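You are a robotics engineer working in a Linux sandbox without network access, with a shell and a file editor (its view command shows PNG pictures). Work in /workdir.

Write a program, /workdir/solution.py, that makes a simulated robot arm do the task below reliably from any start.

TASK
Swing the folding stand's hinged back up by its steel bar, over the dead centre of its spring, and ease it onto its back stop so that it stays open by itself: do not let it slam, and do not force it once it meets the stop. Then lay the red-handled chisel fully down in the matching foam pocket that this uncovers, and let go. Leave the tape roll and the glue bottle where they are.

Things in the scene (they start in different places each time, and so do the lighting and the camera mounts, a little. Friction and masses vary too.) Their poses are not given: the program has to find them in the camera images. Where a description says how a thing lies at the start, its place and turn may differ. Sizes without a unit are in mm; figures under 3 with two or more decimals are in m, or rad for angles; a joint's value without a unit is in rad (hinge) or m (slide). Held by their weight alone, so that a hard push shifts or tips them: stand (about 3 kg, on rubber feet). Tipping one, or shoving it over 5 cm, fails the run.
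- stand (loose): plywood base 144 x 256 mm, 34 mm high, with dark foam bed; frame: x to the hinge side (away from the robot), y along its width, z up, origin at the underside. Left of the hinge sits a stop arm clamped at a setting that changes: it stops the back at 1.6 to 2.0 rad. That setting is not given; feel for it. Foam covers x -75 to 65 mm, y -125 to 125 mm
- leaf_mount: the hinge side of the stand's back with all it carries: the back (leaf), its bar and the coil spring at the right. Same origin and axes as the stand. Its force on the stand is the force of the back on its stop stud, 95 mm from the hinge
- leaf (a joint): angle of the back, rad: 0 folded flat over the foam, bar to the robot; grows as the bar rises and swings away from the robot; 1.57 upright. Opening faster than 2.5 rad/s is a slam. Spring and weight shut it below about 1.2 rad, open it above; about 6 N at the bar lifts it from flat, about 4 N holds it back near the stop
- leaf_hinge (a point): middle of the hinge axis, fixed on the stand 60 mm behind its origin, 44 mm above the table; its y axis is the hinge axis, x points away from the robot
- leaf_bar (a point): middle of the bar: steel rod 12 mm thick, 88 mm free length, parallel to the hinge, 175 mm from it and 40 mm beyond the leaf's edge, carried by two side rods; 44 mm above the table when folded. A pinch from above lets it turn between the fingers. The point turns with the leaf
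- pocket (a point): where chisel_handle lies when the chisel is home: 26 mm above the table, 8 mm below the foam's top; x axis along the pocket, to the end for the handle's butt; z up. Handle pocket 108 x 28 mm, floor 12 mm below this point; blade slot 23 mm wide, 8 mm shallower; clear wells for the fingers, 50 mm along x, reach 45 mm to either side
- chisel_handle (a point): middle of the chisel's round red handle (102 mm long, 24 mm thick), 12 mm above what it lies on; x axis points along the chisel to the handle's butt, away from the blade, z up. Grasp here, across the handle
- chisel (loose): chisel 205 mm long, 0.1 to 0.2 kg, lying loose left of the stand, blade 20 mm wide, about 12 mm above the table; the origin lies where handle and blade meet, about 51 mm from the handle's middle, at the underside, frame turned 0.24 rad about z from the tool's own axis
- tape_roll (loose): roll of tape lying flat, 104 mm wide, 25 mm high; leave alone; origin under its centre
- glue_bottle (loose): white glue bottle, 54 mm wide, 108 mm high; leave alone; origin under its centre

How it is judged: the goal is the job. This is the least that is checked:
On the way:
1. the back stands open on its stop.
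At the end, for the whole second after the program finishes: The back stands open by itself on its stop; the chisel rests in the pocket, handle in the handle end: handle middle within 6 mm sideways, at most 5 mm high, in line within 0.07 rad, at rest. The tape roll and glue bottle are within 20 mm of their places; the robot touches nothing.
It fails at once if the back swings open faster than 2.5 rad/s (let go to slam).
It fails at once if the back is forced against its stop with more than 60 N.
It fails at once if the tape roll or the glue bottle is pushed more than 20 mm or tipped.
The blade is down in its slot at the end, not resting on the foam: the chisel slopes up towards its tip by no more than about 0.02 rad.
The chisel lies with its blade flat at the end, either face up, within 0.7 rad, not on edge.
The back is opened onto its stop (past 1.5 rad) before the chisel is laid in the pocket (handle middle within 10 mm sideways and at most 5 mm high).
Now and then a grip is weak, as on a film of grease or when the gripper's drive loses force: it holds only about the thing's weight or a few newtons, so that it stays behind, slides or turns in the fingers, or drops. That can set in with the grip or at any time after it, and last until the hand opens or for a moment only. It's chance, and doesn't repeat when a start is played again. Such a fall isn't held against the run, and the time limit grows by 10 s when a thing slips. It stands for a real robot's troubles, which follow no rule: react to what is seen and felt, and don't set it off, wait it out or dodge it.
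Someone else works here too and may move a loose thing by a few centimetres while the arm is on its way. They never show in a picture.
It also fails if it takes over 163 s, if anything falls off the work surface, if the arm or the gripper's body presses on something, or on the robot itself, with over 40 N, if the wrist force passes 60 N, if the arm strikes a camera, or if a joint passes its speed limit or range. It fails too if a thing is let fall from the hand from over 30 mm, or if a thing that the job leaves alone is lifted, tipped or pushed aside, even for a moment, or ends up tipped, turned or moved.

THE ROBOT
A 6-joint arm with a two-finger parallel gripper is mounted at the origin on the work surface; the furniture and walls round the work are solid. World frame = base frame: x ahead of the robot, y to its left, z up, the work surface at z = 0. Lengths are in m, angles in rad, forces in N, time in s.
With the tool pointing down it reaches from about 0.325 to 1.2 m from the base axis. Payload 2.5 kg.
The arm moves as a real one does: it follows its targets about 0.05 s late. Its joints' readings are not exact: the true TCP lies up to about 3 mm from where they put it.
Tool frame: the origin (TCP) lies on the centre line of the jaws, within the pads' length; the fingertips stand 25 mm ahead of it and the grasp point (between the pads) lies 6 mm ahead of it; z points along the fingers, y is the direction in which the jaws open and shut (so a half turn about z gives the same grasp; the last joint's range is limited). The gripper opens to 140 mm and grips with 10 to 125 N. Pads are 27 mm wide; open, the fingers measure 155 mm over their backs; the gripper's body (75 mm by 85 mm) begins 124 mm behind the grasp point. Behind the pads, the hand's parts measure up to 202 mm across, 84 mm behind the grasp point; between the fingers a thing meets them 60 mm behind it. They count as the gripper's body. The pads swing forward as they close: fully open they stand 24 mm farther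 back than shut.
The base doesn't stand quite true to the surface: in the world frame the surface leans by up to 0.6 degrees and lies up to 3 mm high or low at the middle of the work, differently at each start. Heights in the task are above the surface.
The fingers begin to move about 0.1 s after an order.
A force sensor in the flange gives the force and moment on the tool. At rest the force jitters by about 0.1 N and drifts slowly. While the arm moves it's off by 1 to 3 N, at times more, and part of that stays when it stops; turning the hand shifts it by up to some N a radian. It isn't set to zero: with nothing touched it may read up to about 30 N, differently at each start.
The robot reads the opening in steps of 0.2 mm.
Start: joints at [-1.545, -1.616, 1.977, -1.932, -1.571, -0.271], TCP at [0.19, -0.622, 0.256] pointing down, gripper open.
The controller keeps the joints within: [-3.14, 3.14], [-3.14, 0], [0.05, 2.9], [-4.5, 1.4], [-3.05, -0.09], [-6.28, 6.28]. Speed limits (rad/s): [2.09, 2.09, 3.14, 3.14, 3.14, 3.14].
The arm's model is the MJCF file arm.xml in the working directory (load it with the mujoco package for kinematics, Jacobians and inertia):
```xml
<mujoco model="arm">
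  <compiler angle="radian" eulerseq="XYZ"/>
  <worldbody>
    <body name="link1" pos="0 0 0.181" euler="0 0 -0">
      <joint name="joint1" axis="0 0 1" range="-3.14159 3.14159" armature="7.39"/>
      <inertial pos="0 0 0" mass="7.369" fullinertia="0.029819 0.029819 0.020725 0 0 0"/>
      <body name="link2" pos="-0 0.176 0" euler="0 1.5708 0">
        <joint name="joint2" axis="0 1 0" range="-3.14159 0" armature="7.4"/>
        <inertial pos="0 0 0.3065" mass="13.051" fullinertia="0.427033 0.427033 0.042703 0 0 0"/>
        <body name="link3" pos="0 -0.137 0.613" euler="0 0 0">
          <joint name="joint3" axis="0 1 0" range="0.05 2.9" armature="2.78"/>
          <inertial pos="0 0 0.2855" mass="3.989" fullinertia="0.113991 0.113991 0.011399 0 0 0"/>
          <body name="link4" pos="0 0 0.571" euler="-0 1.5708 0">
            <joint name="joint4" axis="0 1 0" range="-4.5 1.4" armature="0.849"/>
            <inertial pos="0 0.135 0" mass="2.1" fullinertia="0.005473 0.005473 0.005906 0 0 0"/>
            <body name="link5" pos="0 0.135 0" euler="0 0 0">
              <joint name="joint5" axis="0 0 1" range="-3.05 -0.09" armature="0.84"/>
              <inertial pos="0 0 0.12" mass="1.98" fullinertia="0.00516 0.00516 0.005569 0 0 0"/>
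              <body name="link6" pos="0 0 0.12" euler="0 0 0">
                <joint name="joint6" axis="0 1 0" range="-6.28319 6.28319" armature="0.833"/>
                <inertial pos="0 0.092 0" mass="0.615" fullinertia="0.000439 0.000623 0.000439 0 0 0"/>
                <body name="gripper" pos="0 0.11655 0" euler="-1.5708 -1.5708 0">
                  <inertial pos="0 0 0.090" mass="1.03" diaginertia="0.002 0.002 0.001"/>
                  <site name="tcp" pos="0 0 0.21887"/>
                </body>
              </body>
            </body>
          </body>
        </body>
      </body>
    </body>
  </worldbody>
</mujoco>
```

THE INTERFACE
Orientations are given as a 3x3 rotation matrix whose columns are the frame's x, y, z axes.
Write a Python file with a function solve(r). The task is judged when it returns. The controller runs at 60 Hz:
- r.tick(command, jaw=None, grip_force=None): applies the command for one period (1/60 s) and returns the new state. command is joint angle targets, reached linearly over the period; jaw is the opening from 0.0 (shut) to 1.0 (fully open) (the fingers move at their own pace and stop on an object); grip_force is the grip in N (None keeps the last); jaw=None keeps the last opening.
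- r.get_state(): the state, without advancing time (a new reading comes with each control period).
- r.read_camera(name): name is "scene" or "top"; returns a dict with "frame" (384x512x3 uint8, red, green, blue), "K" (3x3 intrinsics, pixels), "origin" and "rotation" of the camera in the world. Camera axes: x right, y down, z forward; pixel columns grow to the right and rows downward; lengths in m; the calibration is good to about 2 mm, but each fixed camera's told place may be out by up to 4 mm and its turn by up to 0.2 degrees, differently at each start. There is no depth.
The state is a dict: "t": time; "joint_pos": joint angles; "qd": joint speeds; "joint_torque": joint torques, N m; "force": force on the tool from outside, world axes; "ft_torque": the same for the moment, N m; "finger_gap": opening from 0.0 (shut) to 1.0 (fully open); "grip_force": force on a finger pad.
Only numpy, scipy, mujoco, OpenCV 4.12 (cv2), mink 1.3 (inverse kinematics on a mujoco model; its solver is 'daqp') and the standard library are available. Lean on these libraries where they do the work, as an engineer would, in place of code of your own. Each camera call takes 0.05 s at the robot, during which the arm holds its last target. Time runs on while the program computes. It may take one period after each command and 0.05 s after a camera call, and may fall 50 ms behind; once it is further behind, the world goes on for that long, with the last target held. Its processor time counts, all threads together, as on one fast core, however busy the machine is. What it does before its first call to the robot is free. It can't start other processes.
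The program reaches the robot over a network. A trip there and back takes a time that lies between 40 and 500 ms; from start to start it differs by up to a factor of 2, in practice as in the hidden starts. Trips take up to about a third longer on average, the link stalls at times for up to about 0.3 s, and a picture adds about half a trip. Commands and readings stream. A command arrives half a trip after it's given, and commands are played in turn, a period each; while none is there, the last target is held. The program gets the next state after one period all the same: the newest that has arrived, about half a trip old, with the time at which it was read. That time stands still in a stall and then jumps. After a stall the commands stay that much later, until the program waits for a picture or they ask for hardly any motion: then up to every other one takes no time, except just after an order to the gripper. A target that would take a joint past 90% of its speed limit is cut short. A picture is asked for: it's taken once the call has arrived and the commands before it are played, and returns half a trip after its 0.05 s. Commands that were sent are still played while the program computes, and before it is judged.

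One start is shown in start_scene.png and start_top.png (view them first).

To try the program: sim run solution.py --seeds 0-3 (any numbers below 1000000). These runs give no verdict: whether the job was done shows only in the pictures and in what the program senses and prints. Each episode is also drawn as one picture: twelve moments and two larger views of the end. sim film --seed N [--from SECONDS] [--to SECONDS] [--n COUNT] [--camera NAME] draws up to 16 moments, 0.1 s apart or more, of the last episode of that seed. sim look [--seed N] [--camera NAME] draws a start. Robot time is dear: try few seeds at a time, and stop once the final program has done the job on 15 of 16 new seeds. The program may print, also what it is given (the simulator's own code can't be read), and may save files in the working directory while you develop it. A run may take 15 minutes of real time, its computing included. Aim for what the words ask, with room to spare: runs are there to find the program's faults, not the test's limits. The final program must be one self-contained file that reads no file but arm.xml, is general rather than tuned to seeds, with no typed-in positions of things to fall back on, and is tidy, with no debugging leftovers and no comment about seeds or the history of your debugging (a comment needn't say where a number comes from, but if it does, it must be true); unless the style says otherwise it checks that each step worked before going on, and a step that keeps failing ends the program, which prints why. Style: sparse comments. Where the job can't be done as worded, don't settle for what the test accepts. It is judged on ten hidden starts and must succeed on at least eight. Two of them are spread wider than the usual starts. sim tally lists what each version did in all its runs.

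View /workdir/start_scene.png

View /workdir/start_top.png

```bash
cd /workdir; ls -la; cat arm.xml; sim --help; sim run --help; sim look --help; sim film --help; nproc; python -V
```

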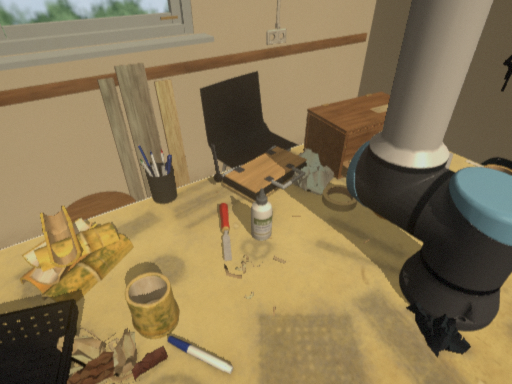

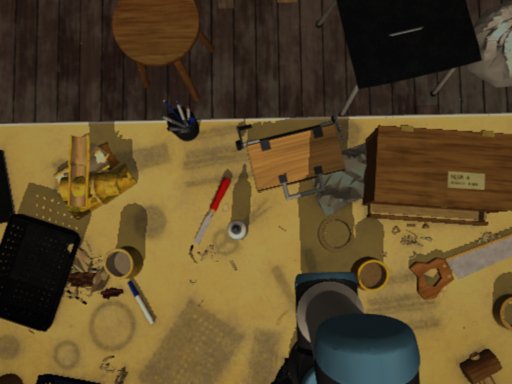

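```text
total 540
drwxr-xr-x  3 agent agent   4096 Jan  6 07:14 .
drwxr-xr-x 23 root  root    4096 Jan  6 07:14 ..
-rw-r--r--  1 agent agent   1916 Jan  1  1970 arm.xml
drwxr-xr-x  2 agent agent   4096 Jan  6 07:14 pics
-rw-r--r--  1 agent agent 288919 Jan  1  1970 start_scene.png
-rw-r--r--  1 agent agent 242084 Jan  1  1970 start_top.png
<mujoco model="arm">
  <compiler angle="radian" eulerseq="XYZ"/>
  <worldbody>
    <body name="link1" pos="0 0 0.181" euler="0 0 -0">
      <joint name="joint1" axis="0 0 1" range="-3.14159 3.14159" armature="7.39"/>
      <inertial pos="0 0 0" mass="7.369" fullinertia="0.029819 0.029819 0.020725 0 0 0"/>
      <body name="link2" pos="-0 0.176 0" euler="0 1.5708 0">
        <joint name="joint2" axis="0 1 0" range="-3.14159 0" armature="7.4"/>
        <inertial pos="0 0 0.3065" mass="13.051" fullinertia="0.427033 0.427033 0.042703 0 0 0"/>
        <body name="link3" pos="0 -0.137 0.613" euler="0 0 0">
          <joint name="joint3" axis="0 1 0" range="0.05 2.9" armature="2.78"/>
          <inertial pos="0 0 0.2855" mass="3.989" fullinertia="0.113991 0.113991 0.011399 0 0 0"/>
          <body name="link4" pos="0 0 0.571" euler="-0 1.5708 0">
            <joint name="joint4" axis="0 1 0" range="-4.5 1.4" armature="0.849"/>
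            <inertial pos="0 0.135 0" mass="2.1" fullinertia="0.005473 0.005473 0.005906 0 0 0"/>
            <body name="link5" pos="0 0.135 0" euler="0 0 0">
              <joint name="joint5" axis="0 0 1" range="-3.05 -0.09" armature="0.84"/>
              <inertial pos="0 0 0.12" mass="1.98" fullinertia="0.00516 0.00516 0.005569 0 0 0"/>
              <body name="link6" pos="0 0 0.12" euler="0 0 0">
                <joint name="joint6" axis="0 1 0" range="-6.28319 6.28319" armature="0.833"/>
                <inertial pos="0 0.092 0" mass="0.615" fullinertia="0.000439 0.000623 0.000439 0 0 0"/>
                <body name="gripper" pos="0 0.11655 0" euler="-1.5708 -1.5708 0">
                  <inertial pos="0 0 0.090" mass="1.03" diaginertia="0.002 0.002 0.001"/>
                  <site name="tcp" pos="0 0 0.21887"/>
                </body>
              </body>
            </body>
          </body>
        </body>
      </body>
    </body>
  </worldbody>
</mujoco>usage: sim [-h] {run,look,film,tally} ...

positional arguments:
  {run,look,film,tally}

options:
  -h, --help            show this help message and exit
usage: sim run [-h] [--seeds SEEDS] [--film] program

positional arguments:
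  program

options:
  -h, --help     show this help message and exit
  --seeds SEEDS
  --film
usage: sim look [-h] [--seed SEED] [--camera CAMERA]

options:
  -h, --help       show this help message and exit
  --seed SEED
  --camera CAMERA
usage: sim film [-h] [--seed SEED] [--from START] [--to STOP] [--n N]
                [--camera CAMERA]

options:
  -h, --help       show this help message and exit
  --seed SEED
  --from START
  --to STOP
  --n N
  --camera CAMERA
4
Python 3.13.15
```

```bash
cd /workdir; for s in 0 1 2 3; do sim look --seed $s --camera top; sim look --seed $s --camera scene; done; ls -la pics; sim tally
```

```text
picture: /workdir/pics/look_1.png
picture: /workdir/pics/look_2.png
picture: /workdir/pics/look_3.png
picture: /workdir/pics/look_4.png
picture: /workdir/pics/look_5.png
picture: /workdir/pics/look_6.png
picture: /workdir/pics/look_7.png
picture: /workdir/pics/look_8.png
total 2132
drwxr-xr-x 2 agent agent   4096 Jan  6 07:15 .
drwxr-xr-x 3 agent agent   4096 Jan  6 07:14 ..
-rw-r--r-- 1 agent agent 242222 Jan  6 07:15 look_1.png
-rw-r--r-- 1 agent agent 287390 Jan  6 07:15 look_2.png
-rw-r--r-- 1 agent agent 242080 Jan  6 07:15 look_3.png
-rw-r--r-- 1 agent agent 297167 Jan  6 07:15 look_4.png
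-rw-r--r-- 1 agent agent 248336 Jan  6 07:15 look_5.png
-rw-r--r-- 1 agent agent 296715 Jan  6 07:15 look_6.png
-rw-r--r-- 1 agent agent 241931 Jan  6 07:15 look_7.png
-rw-r--r-- 1 agent agent 297245 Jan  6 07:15 look_8.png
no runs yet
```

```bash
cd /workdir; cat > m.py <<'E'
import cv2,numpy as np
I=[cv2.imread(f'pics/look_{i}.png') for i in range(1,9)]
cv2.imwrite('a.png',np.vstack([np.hstack(I[0:4]),np.hstack(I[4:8])]))
cv2.imwrite('b.png',np.vstack([np.hstack([cv2.resize(I[i][80:280,150:400],None,fx=4,fy=4,interpolation=cv2.INTER_CUBIC) for i in p]) for p in ((0,2),(4,6))]))
E
python m.py
```

View /workdir/a.png

View /workdir/b.png

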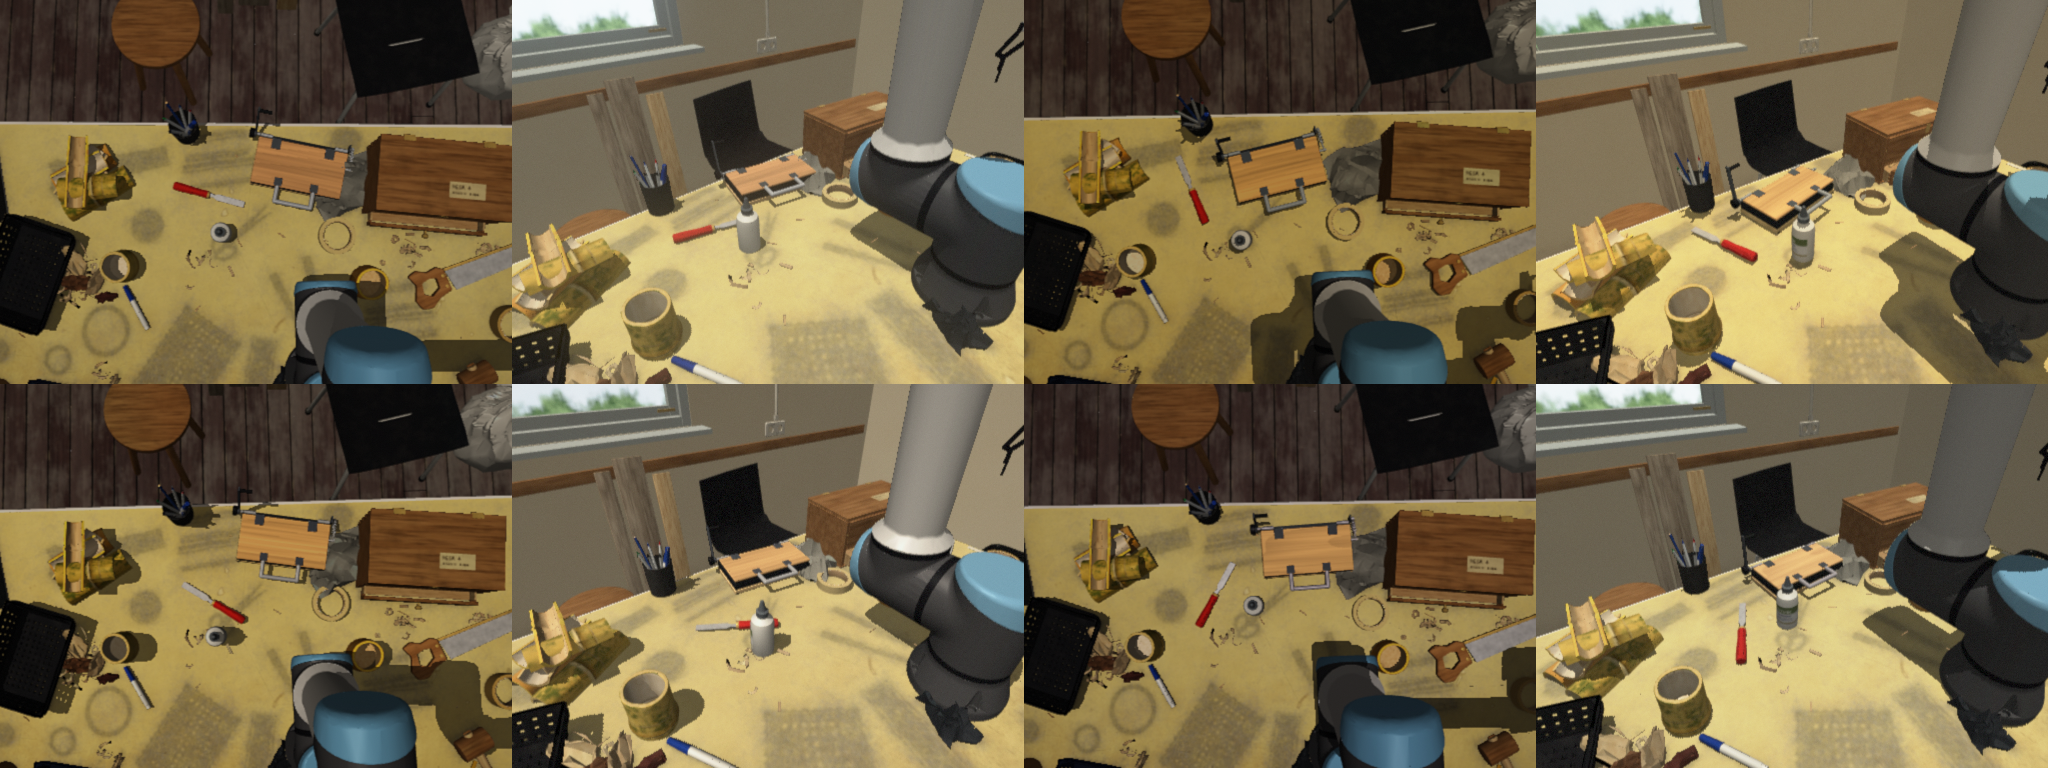

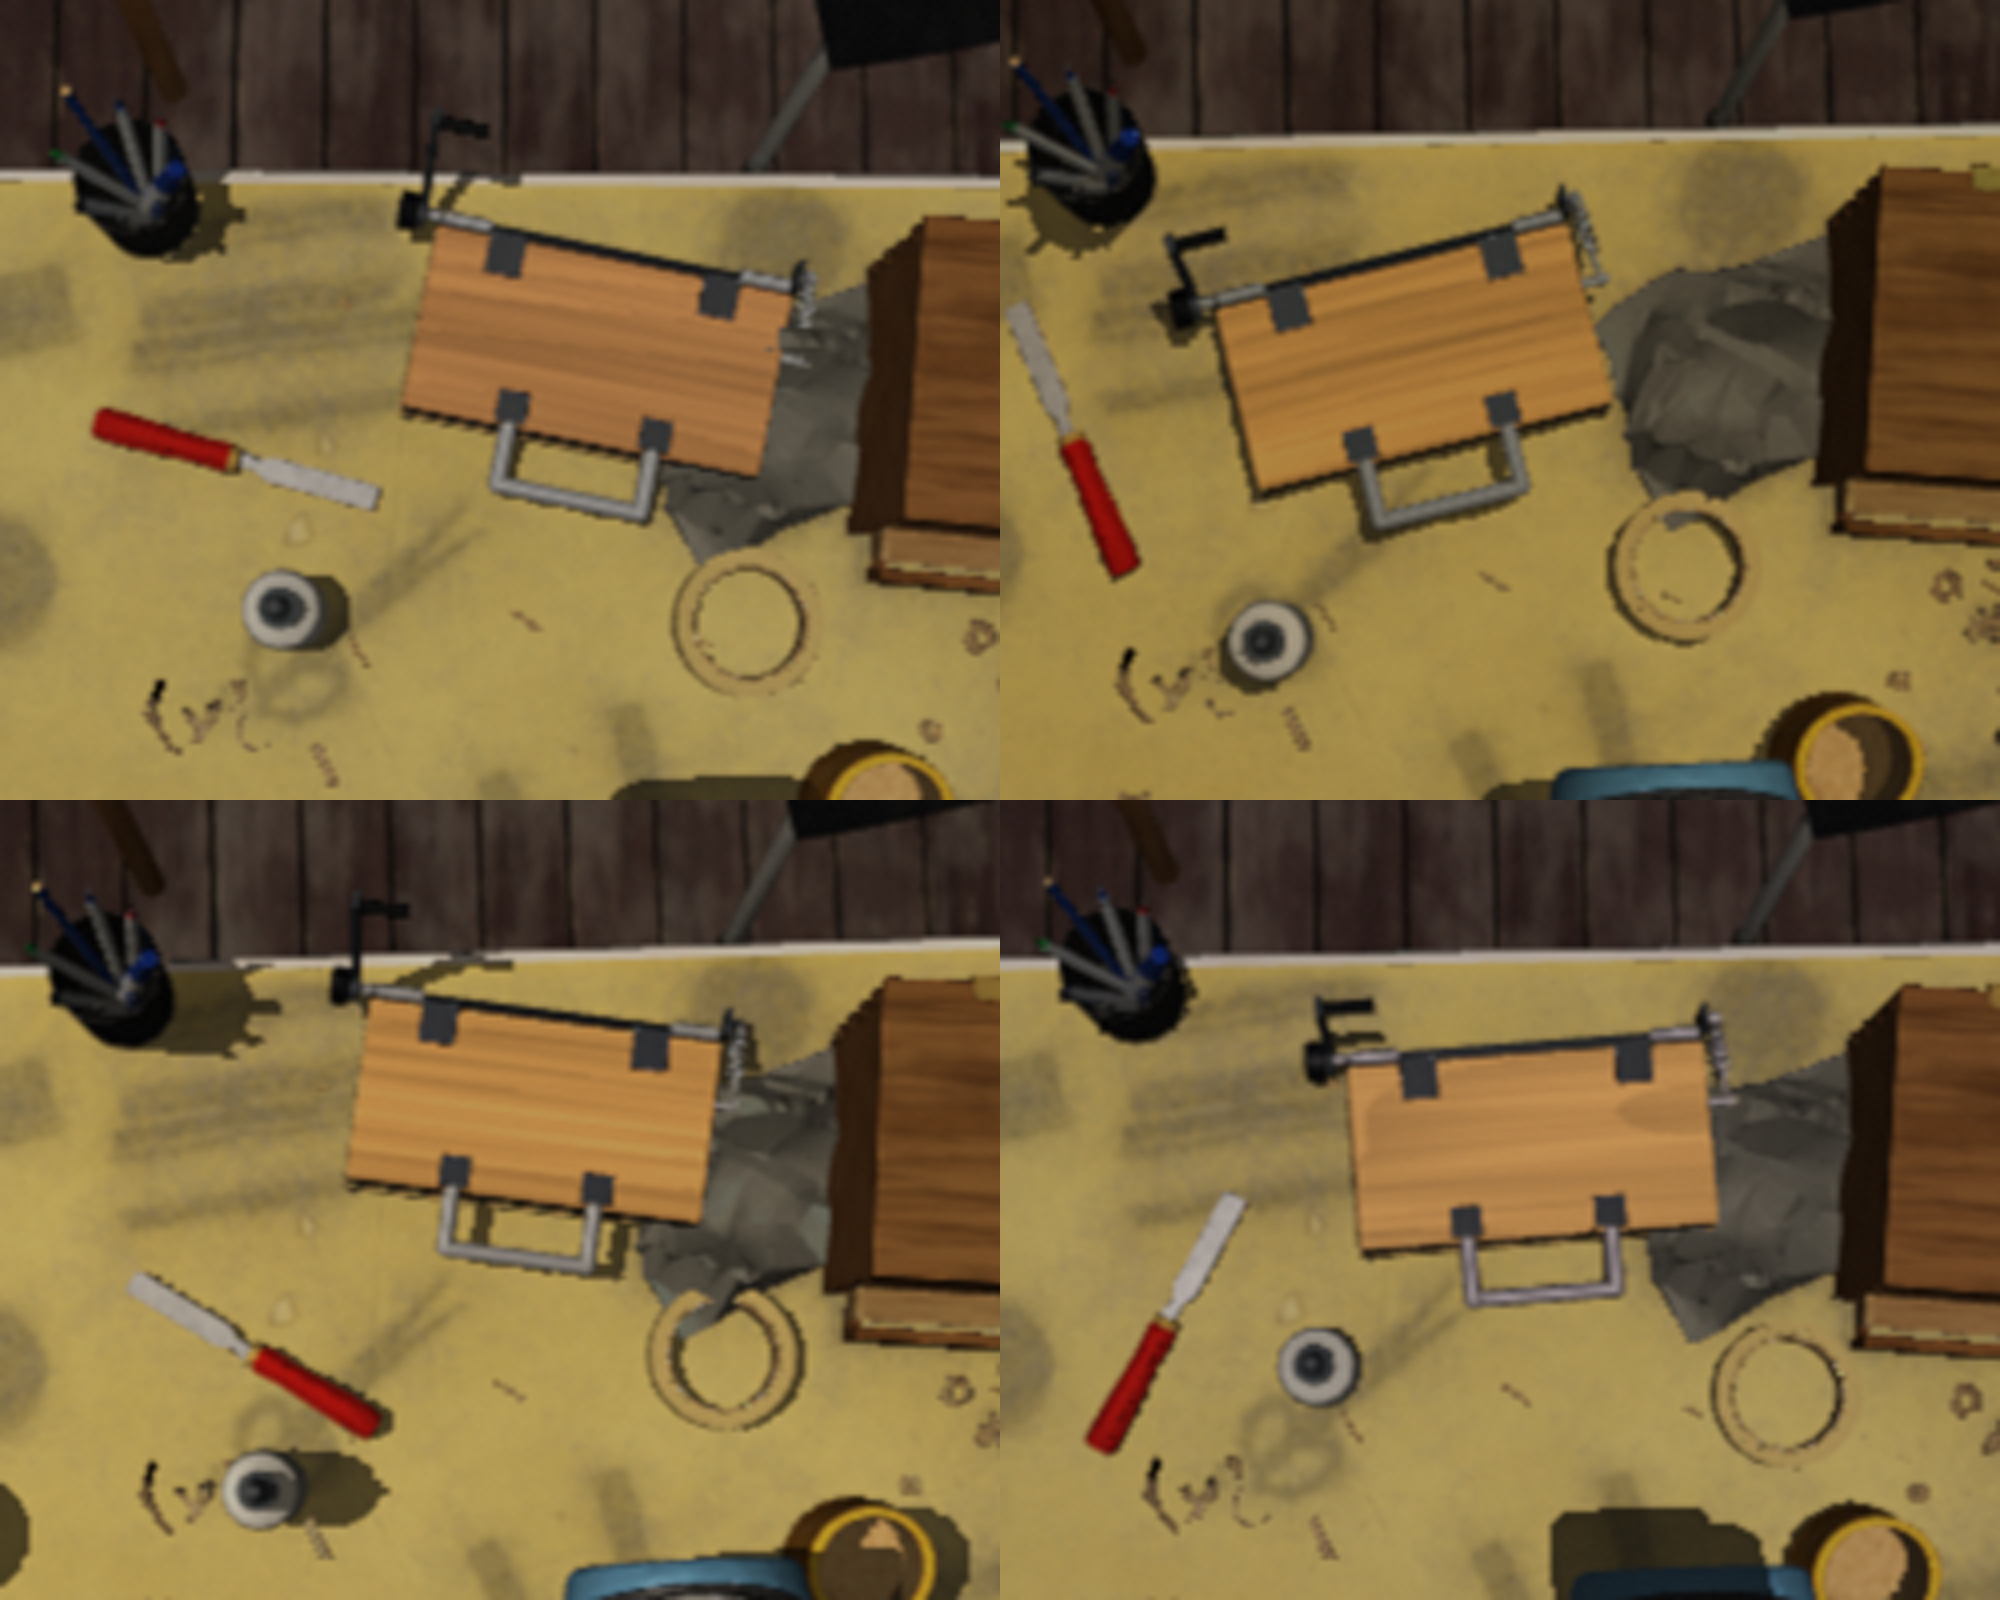

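```bash
cd /workdir; mkdir -p data; cat > grab.py <<'E'
import numpy as np, pickle, time, os
def solve(r):
    s=r.get_state(); print(s)
    d={}
    for n in ('top','scene'):
        d[n]=r.read_camera(n); print(r.get_state()['t'], d[n].keys(), d[n]['K'].ravel(), d[n]['origin'], d[n]['rotation'].ravel())
    d['top2']=r.read_camera('top')
    q=np.array(s['joint_pos']); L=[]
    for i in range(90):
        s=r.tick(q+np.array([0.03*min(i,30)/30,0,0,0,0,0]), jaw=0.4); L.append((s['t'],s['joint_pos'][0]-q[0],s['finger_gap']))
    print(np.round(L[::4],4).tolist())
    pickle.dump(d,open(f'data/g{len(os.listdir("data"))}.pkl','wb'))
E
time sim run grab.py --seeds 0-1; ls data pics
```

```text
seed 0: ran (5.21 s)
  peaks (forces smoothed over 0.04 s; joint_speed as a share of its limit): {'wrist_N': 0.73, 'joint_speed': 0.03}
  printed:
    {'t': 0.0, 'joint_pos': array([-1.54500116, -1.61630038,  1.97740201, -1.93189954, -1.5707997 ,
           -0.2710028 ]), 'qd': array([ 0.00101846, -0.00056103, -0.00197847, -0.00080308, -0.00143484,
           -0.00011696]), 'joint_torque': array([-1.49325690e-01, -3.97615877e+01, -4.47408817e+01, -4.30812785e+00,
           -4.24644534e-03,  1.47802424e-02]), 'force': array([  6.03179425,  11.29343709, -18.89739022]), 'ft_torque': array([ 0.38014941, -0.02355393,  0.10825845]), 'grip_force': 0.0, 'finger_gap': 1.0004857142857142}
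    0.4917 dict_keys(['frame', 'K', 'origin', 'rotation']) [484.5561362    0.         255.00057269   0.         484.5561362
     199.22510618   0.           0.           1.        ] [0.35128166 0.17142271 1.3697601 ] [ 0.00409188 -0.995584    0.09378565 -0.99998499 -0.00373197  0.00401261
     -0.00364489 -0.09380066 -0.99558433]
    1.2583 dict_keys(['frame', 'K', 'origin', 'rotation']) [322.44376265   0.         258.48044344   0.         322.44376265
     197.1850792    0.           0.           1.        ] [-0.10966921  0.57384164  0.56181644] [-0.62666815 -0.44154904  0.64212263 -0.77882679  0.38315569 -0.49660905
     -0.02675569 -0.81131138 -0.58400169]
    [[1.95, 0.0, 1.0005], [1.9917, 0.0, 1.0005], [2.0583, 0.0, 1.0005], [2.1583, 0.0, 1.0005], [2.1917, 0.0, 1.0005], [2.2583, 0.0, 1.0005], [2.375, 0.0, 1.0005], [2.4083, 0.0001, 1.0005], [2.4583, 0.0013, 1.0005], [2.525, 0.0048, 0.9437], [2.5917, 0.0089, 0.8259], [2.6917, 0.0146, 0.6471], [2.775, 0.0194, 0.4989], [2.8417, 0.0211, 0.4046], [2.9167, 0.024, 0.4005], [2.9833, 0.0279, 0.4005], [2.9917, 0.0283, 0.4005], [3.0583, 0.03, 0.4005], [3.1583, 0.0301, 0.4005], [3.2417, 0.03, 0.4005], [3.3083, 0.03, 0.4005], [3.35, 0.03, 0.4005], [3.4167, 0.03, 0.4005]]
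seed 1: ran (5.77 s)
  peaks (forces smoothed over 0.04 s; joint_speed as a share of its limit): {'wrist_N': 0.67, 'joint_speed': 0.03}
  printed:
    {'t': 0.0, 'joint_pos': array([-1.54499968, -1.61629913,  1.97740015, -1.93190081, -1.57079921,
           -0.27099921]), 'qd': array([-0.00070524,  0.00041482, -0.00151802, -0.00033186,  0.00186836,
            0.00142914]), 'joint_torque': array([ 3.95379255e-01, -4.02770718e+01, -4.46182875e+01, -4.28855503e+00,
            5.66113974e-02,  3.46150256e-02]), 'force': array([  1.59898806, -10.98002479,  -4.87871243]), 'ft_torque': array([ 0.0341017 , -0.00123745,  0.02856193]), 'grip_force': 0.0, 'finger_gap': 1.0004857142857142}
    0.5667 dict_keys(['frame', 'K', 'origin', 'rotation']) [484.5561362    0.         255.00057269   0.         484.5561362
     199.22510618   0.           0.           1.        ] [0.36459244 0.16834824 1.36483481] [-0.01929112 -0.99795292  0.06097401 -0.99978737  0.0188104  -0.00844835
      0.00728411 -0.06112402 -0.9981036 ]
    1.525 dict_keys(['frame', 'K', 'origin', 'rotation']) [322.44376265   0.         258.48044344   0.         322.44376265
     197.1850792    0.           0.           1.        ] [-0.08979464  0.59507107  0.5655624 ] [-0.5882897  -0.47454224  0.65477087 -0.80864941  0.3440578  -0.47719007
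      0.00116782 -0.81020608 -0.58614397]
    [[2.425, 0.0, 1.0005], [2.4917, -0.0, 1.0005], [2.525, -0.0, 1.0005], [2.5917, 0.0, 1.0005], [2.6917, -0.0, 1.0005], [2.7583, -0.0, 1.0005], [2.8167, -0.0, 1.0005], [2.8833, -0.0, 1.0005], [2.9583, 0.0, 1.0005], [3.025, 0.0016, 1.0005], [3.05, 0.0029, 0.9936], [3.1167, 0.0069, 0.8855], [3.1833, 0.0109, 0.7663], [3.2667, 0.0159, 0.6166], [3.325, 0.0194, 0.5127], [3.3583, 0.0214, 0.4531], [3.425, 0.0254, 0.4005], [3.5583, 0.0301, 0.4005], [3.6167, 0.0301, 0.4005], [3.6833, 0.0301, 0.4005], [3.7417, 0.03, 0.4005], [3.7833, 0.03, 0.4005], [3.85, 0.03, 0.4005]]
seed 0 drawn, picture: /workdir/pics/film_2_0.png
seed 1 drawn, picture: /workdir/pics/film_2_1.png
2 run
data:
g0.pkl
g1.pkl

pics:
film_2_0.png
film_2_1.png
look_1.png
look_2.png
look_3.png
look_4.png
look_5.png
look_6.png
look_7.png
look_8.png

real	0m27.065s
user	0m0.044s
sys	0m0.008s
```

View /workdir/pics/film_2_0.png

```bash
cd /workdir; cat > m.py <<'E'
import cv2,numpy as np,pickle
out=[]
for g in (0,1):
    d=pickle.load(open(f'data/g{g}.pkl','rb'))
    print(np.std(d['top']['frame'].astype(float)-d['top2']['frame']))
    row=[]
    for n in ('top','scene'):
        c=d[n]; 
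        # rectified at z=0.05, 0.5mm/px ; up=+x, left=+y
        xs=0.75-np.arange(900)*0.0005; ys=0.35-np.arange(1000)*0.0005
        X,Y=np.meshgrid(xs,ys,indexing='ij'); P=np.stack([X,Y,0*X+0.05],-1)
        p=(P-c['origin'])@c['rotation']@c['K'].T; p=(p[...,:2]/p[...,2:]).astype('f')
        row.append(cv2.remap(c['frame'],p[...,0],p[...,1],cv2.INTER_CUBIC)[...,::-1])
    out.append(np.hstack(row))
cv2.imwrite('a.png',np.vstack(out))
E
python m.py
```

View /workdir/a.png

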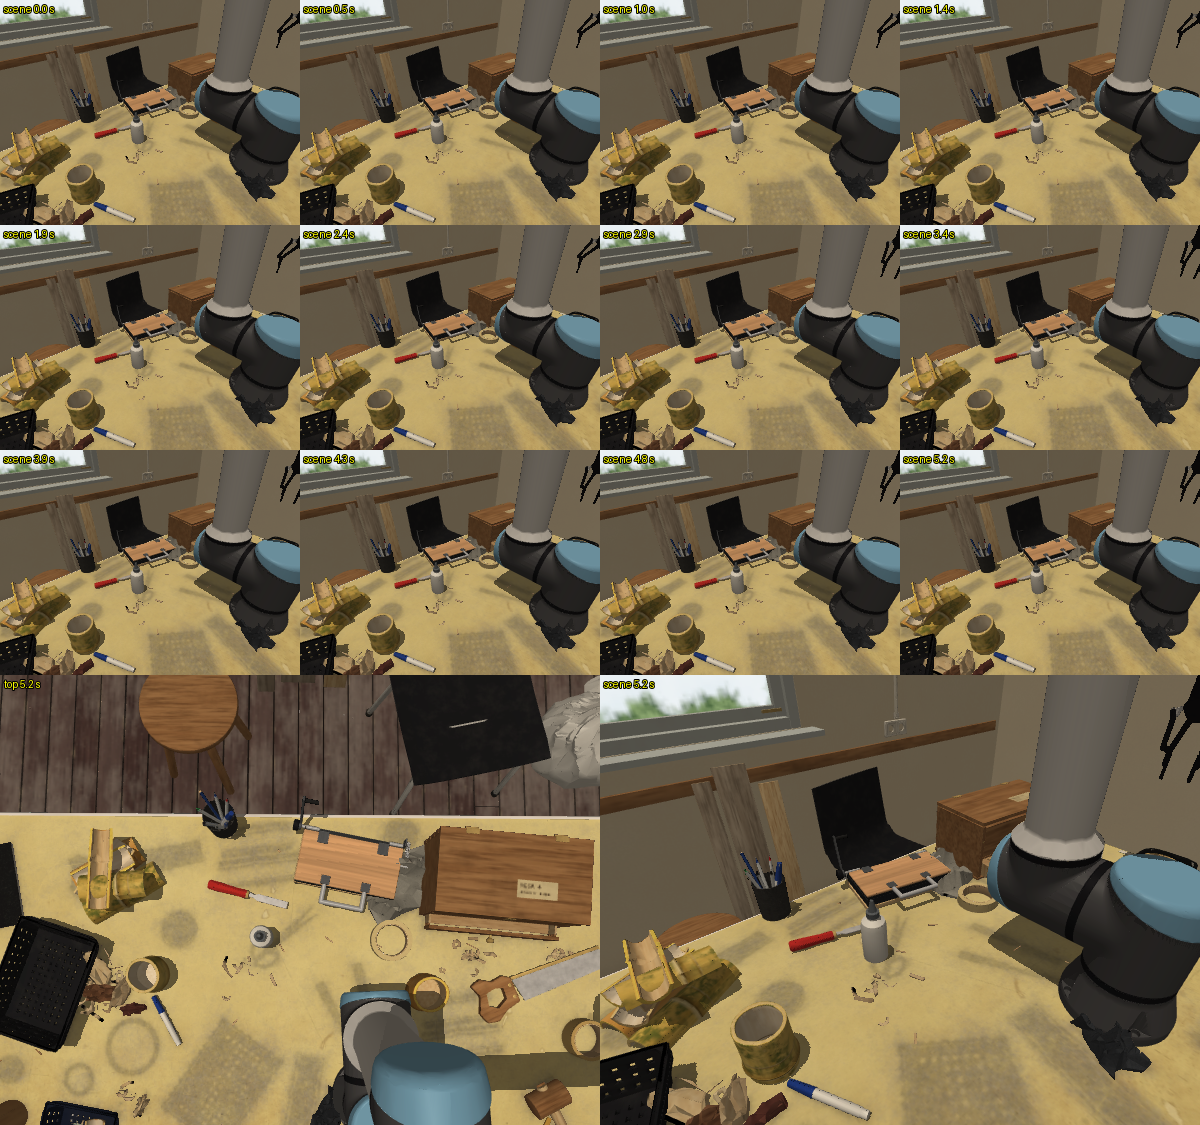

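```text
0.7968537679088977
0.8167698469164342
```

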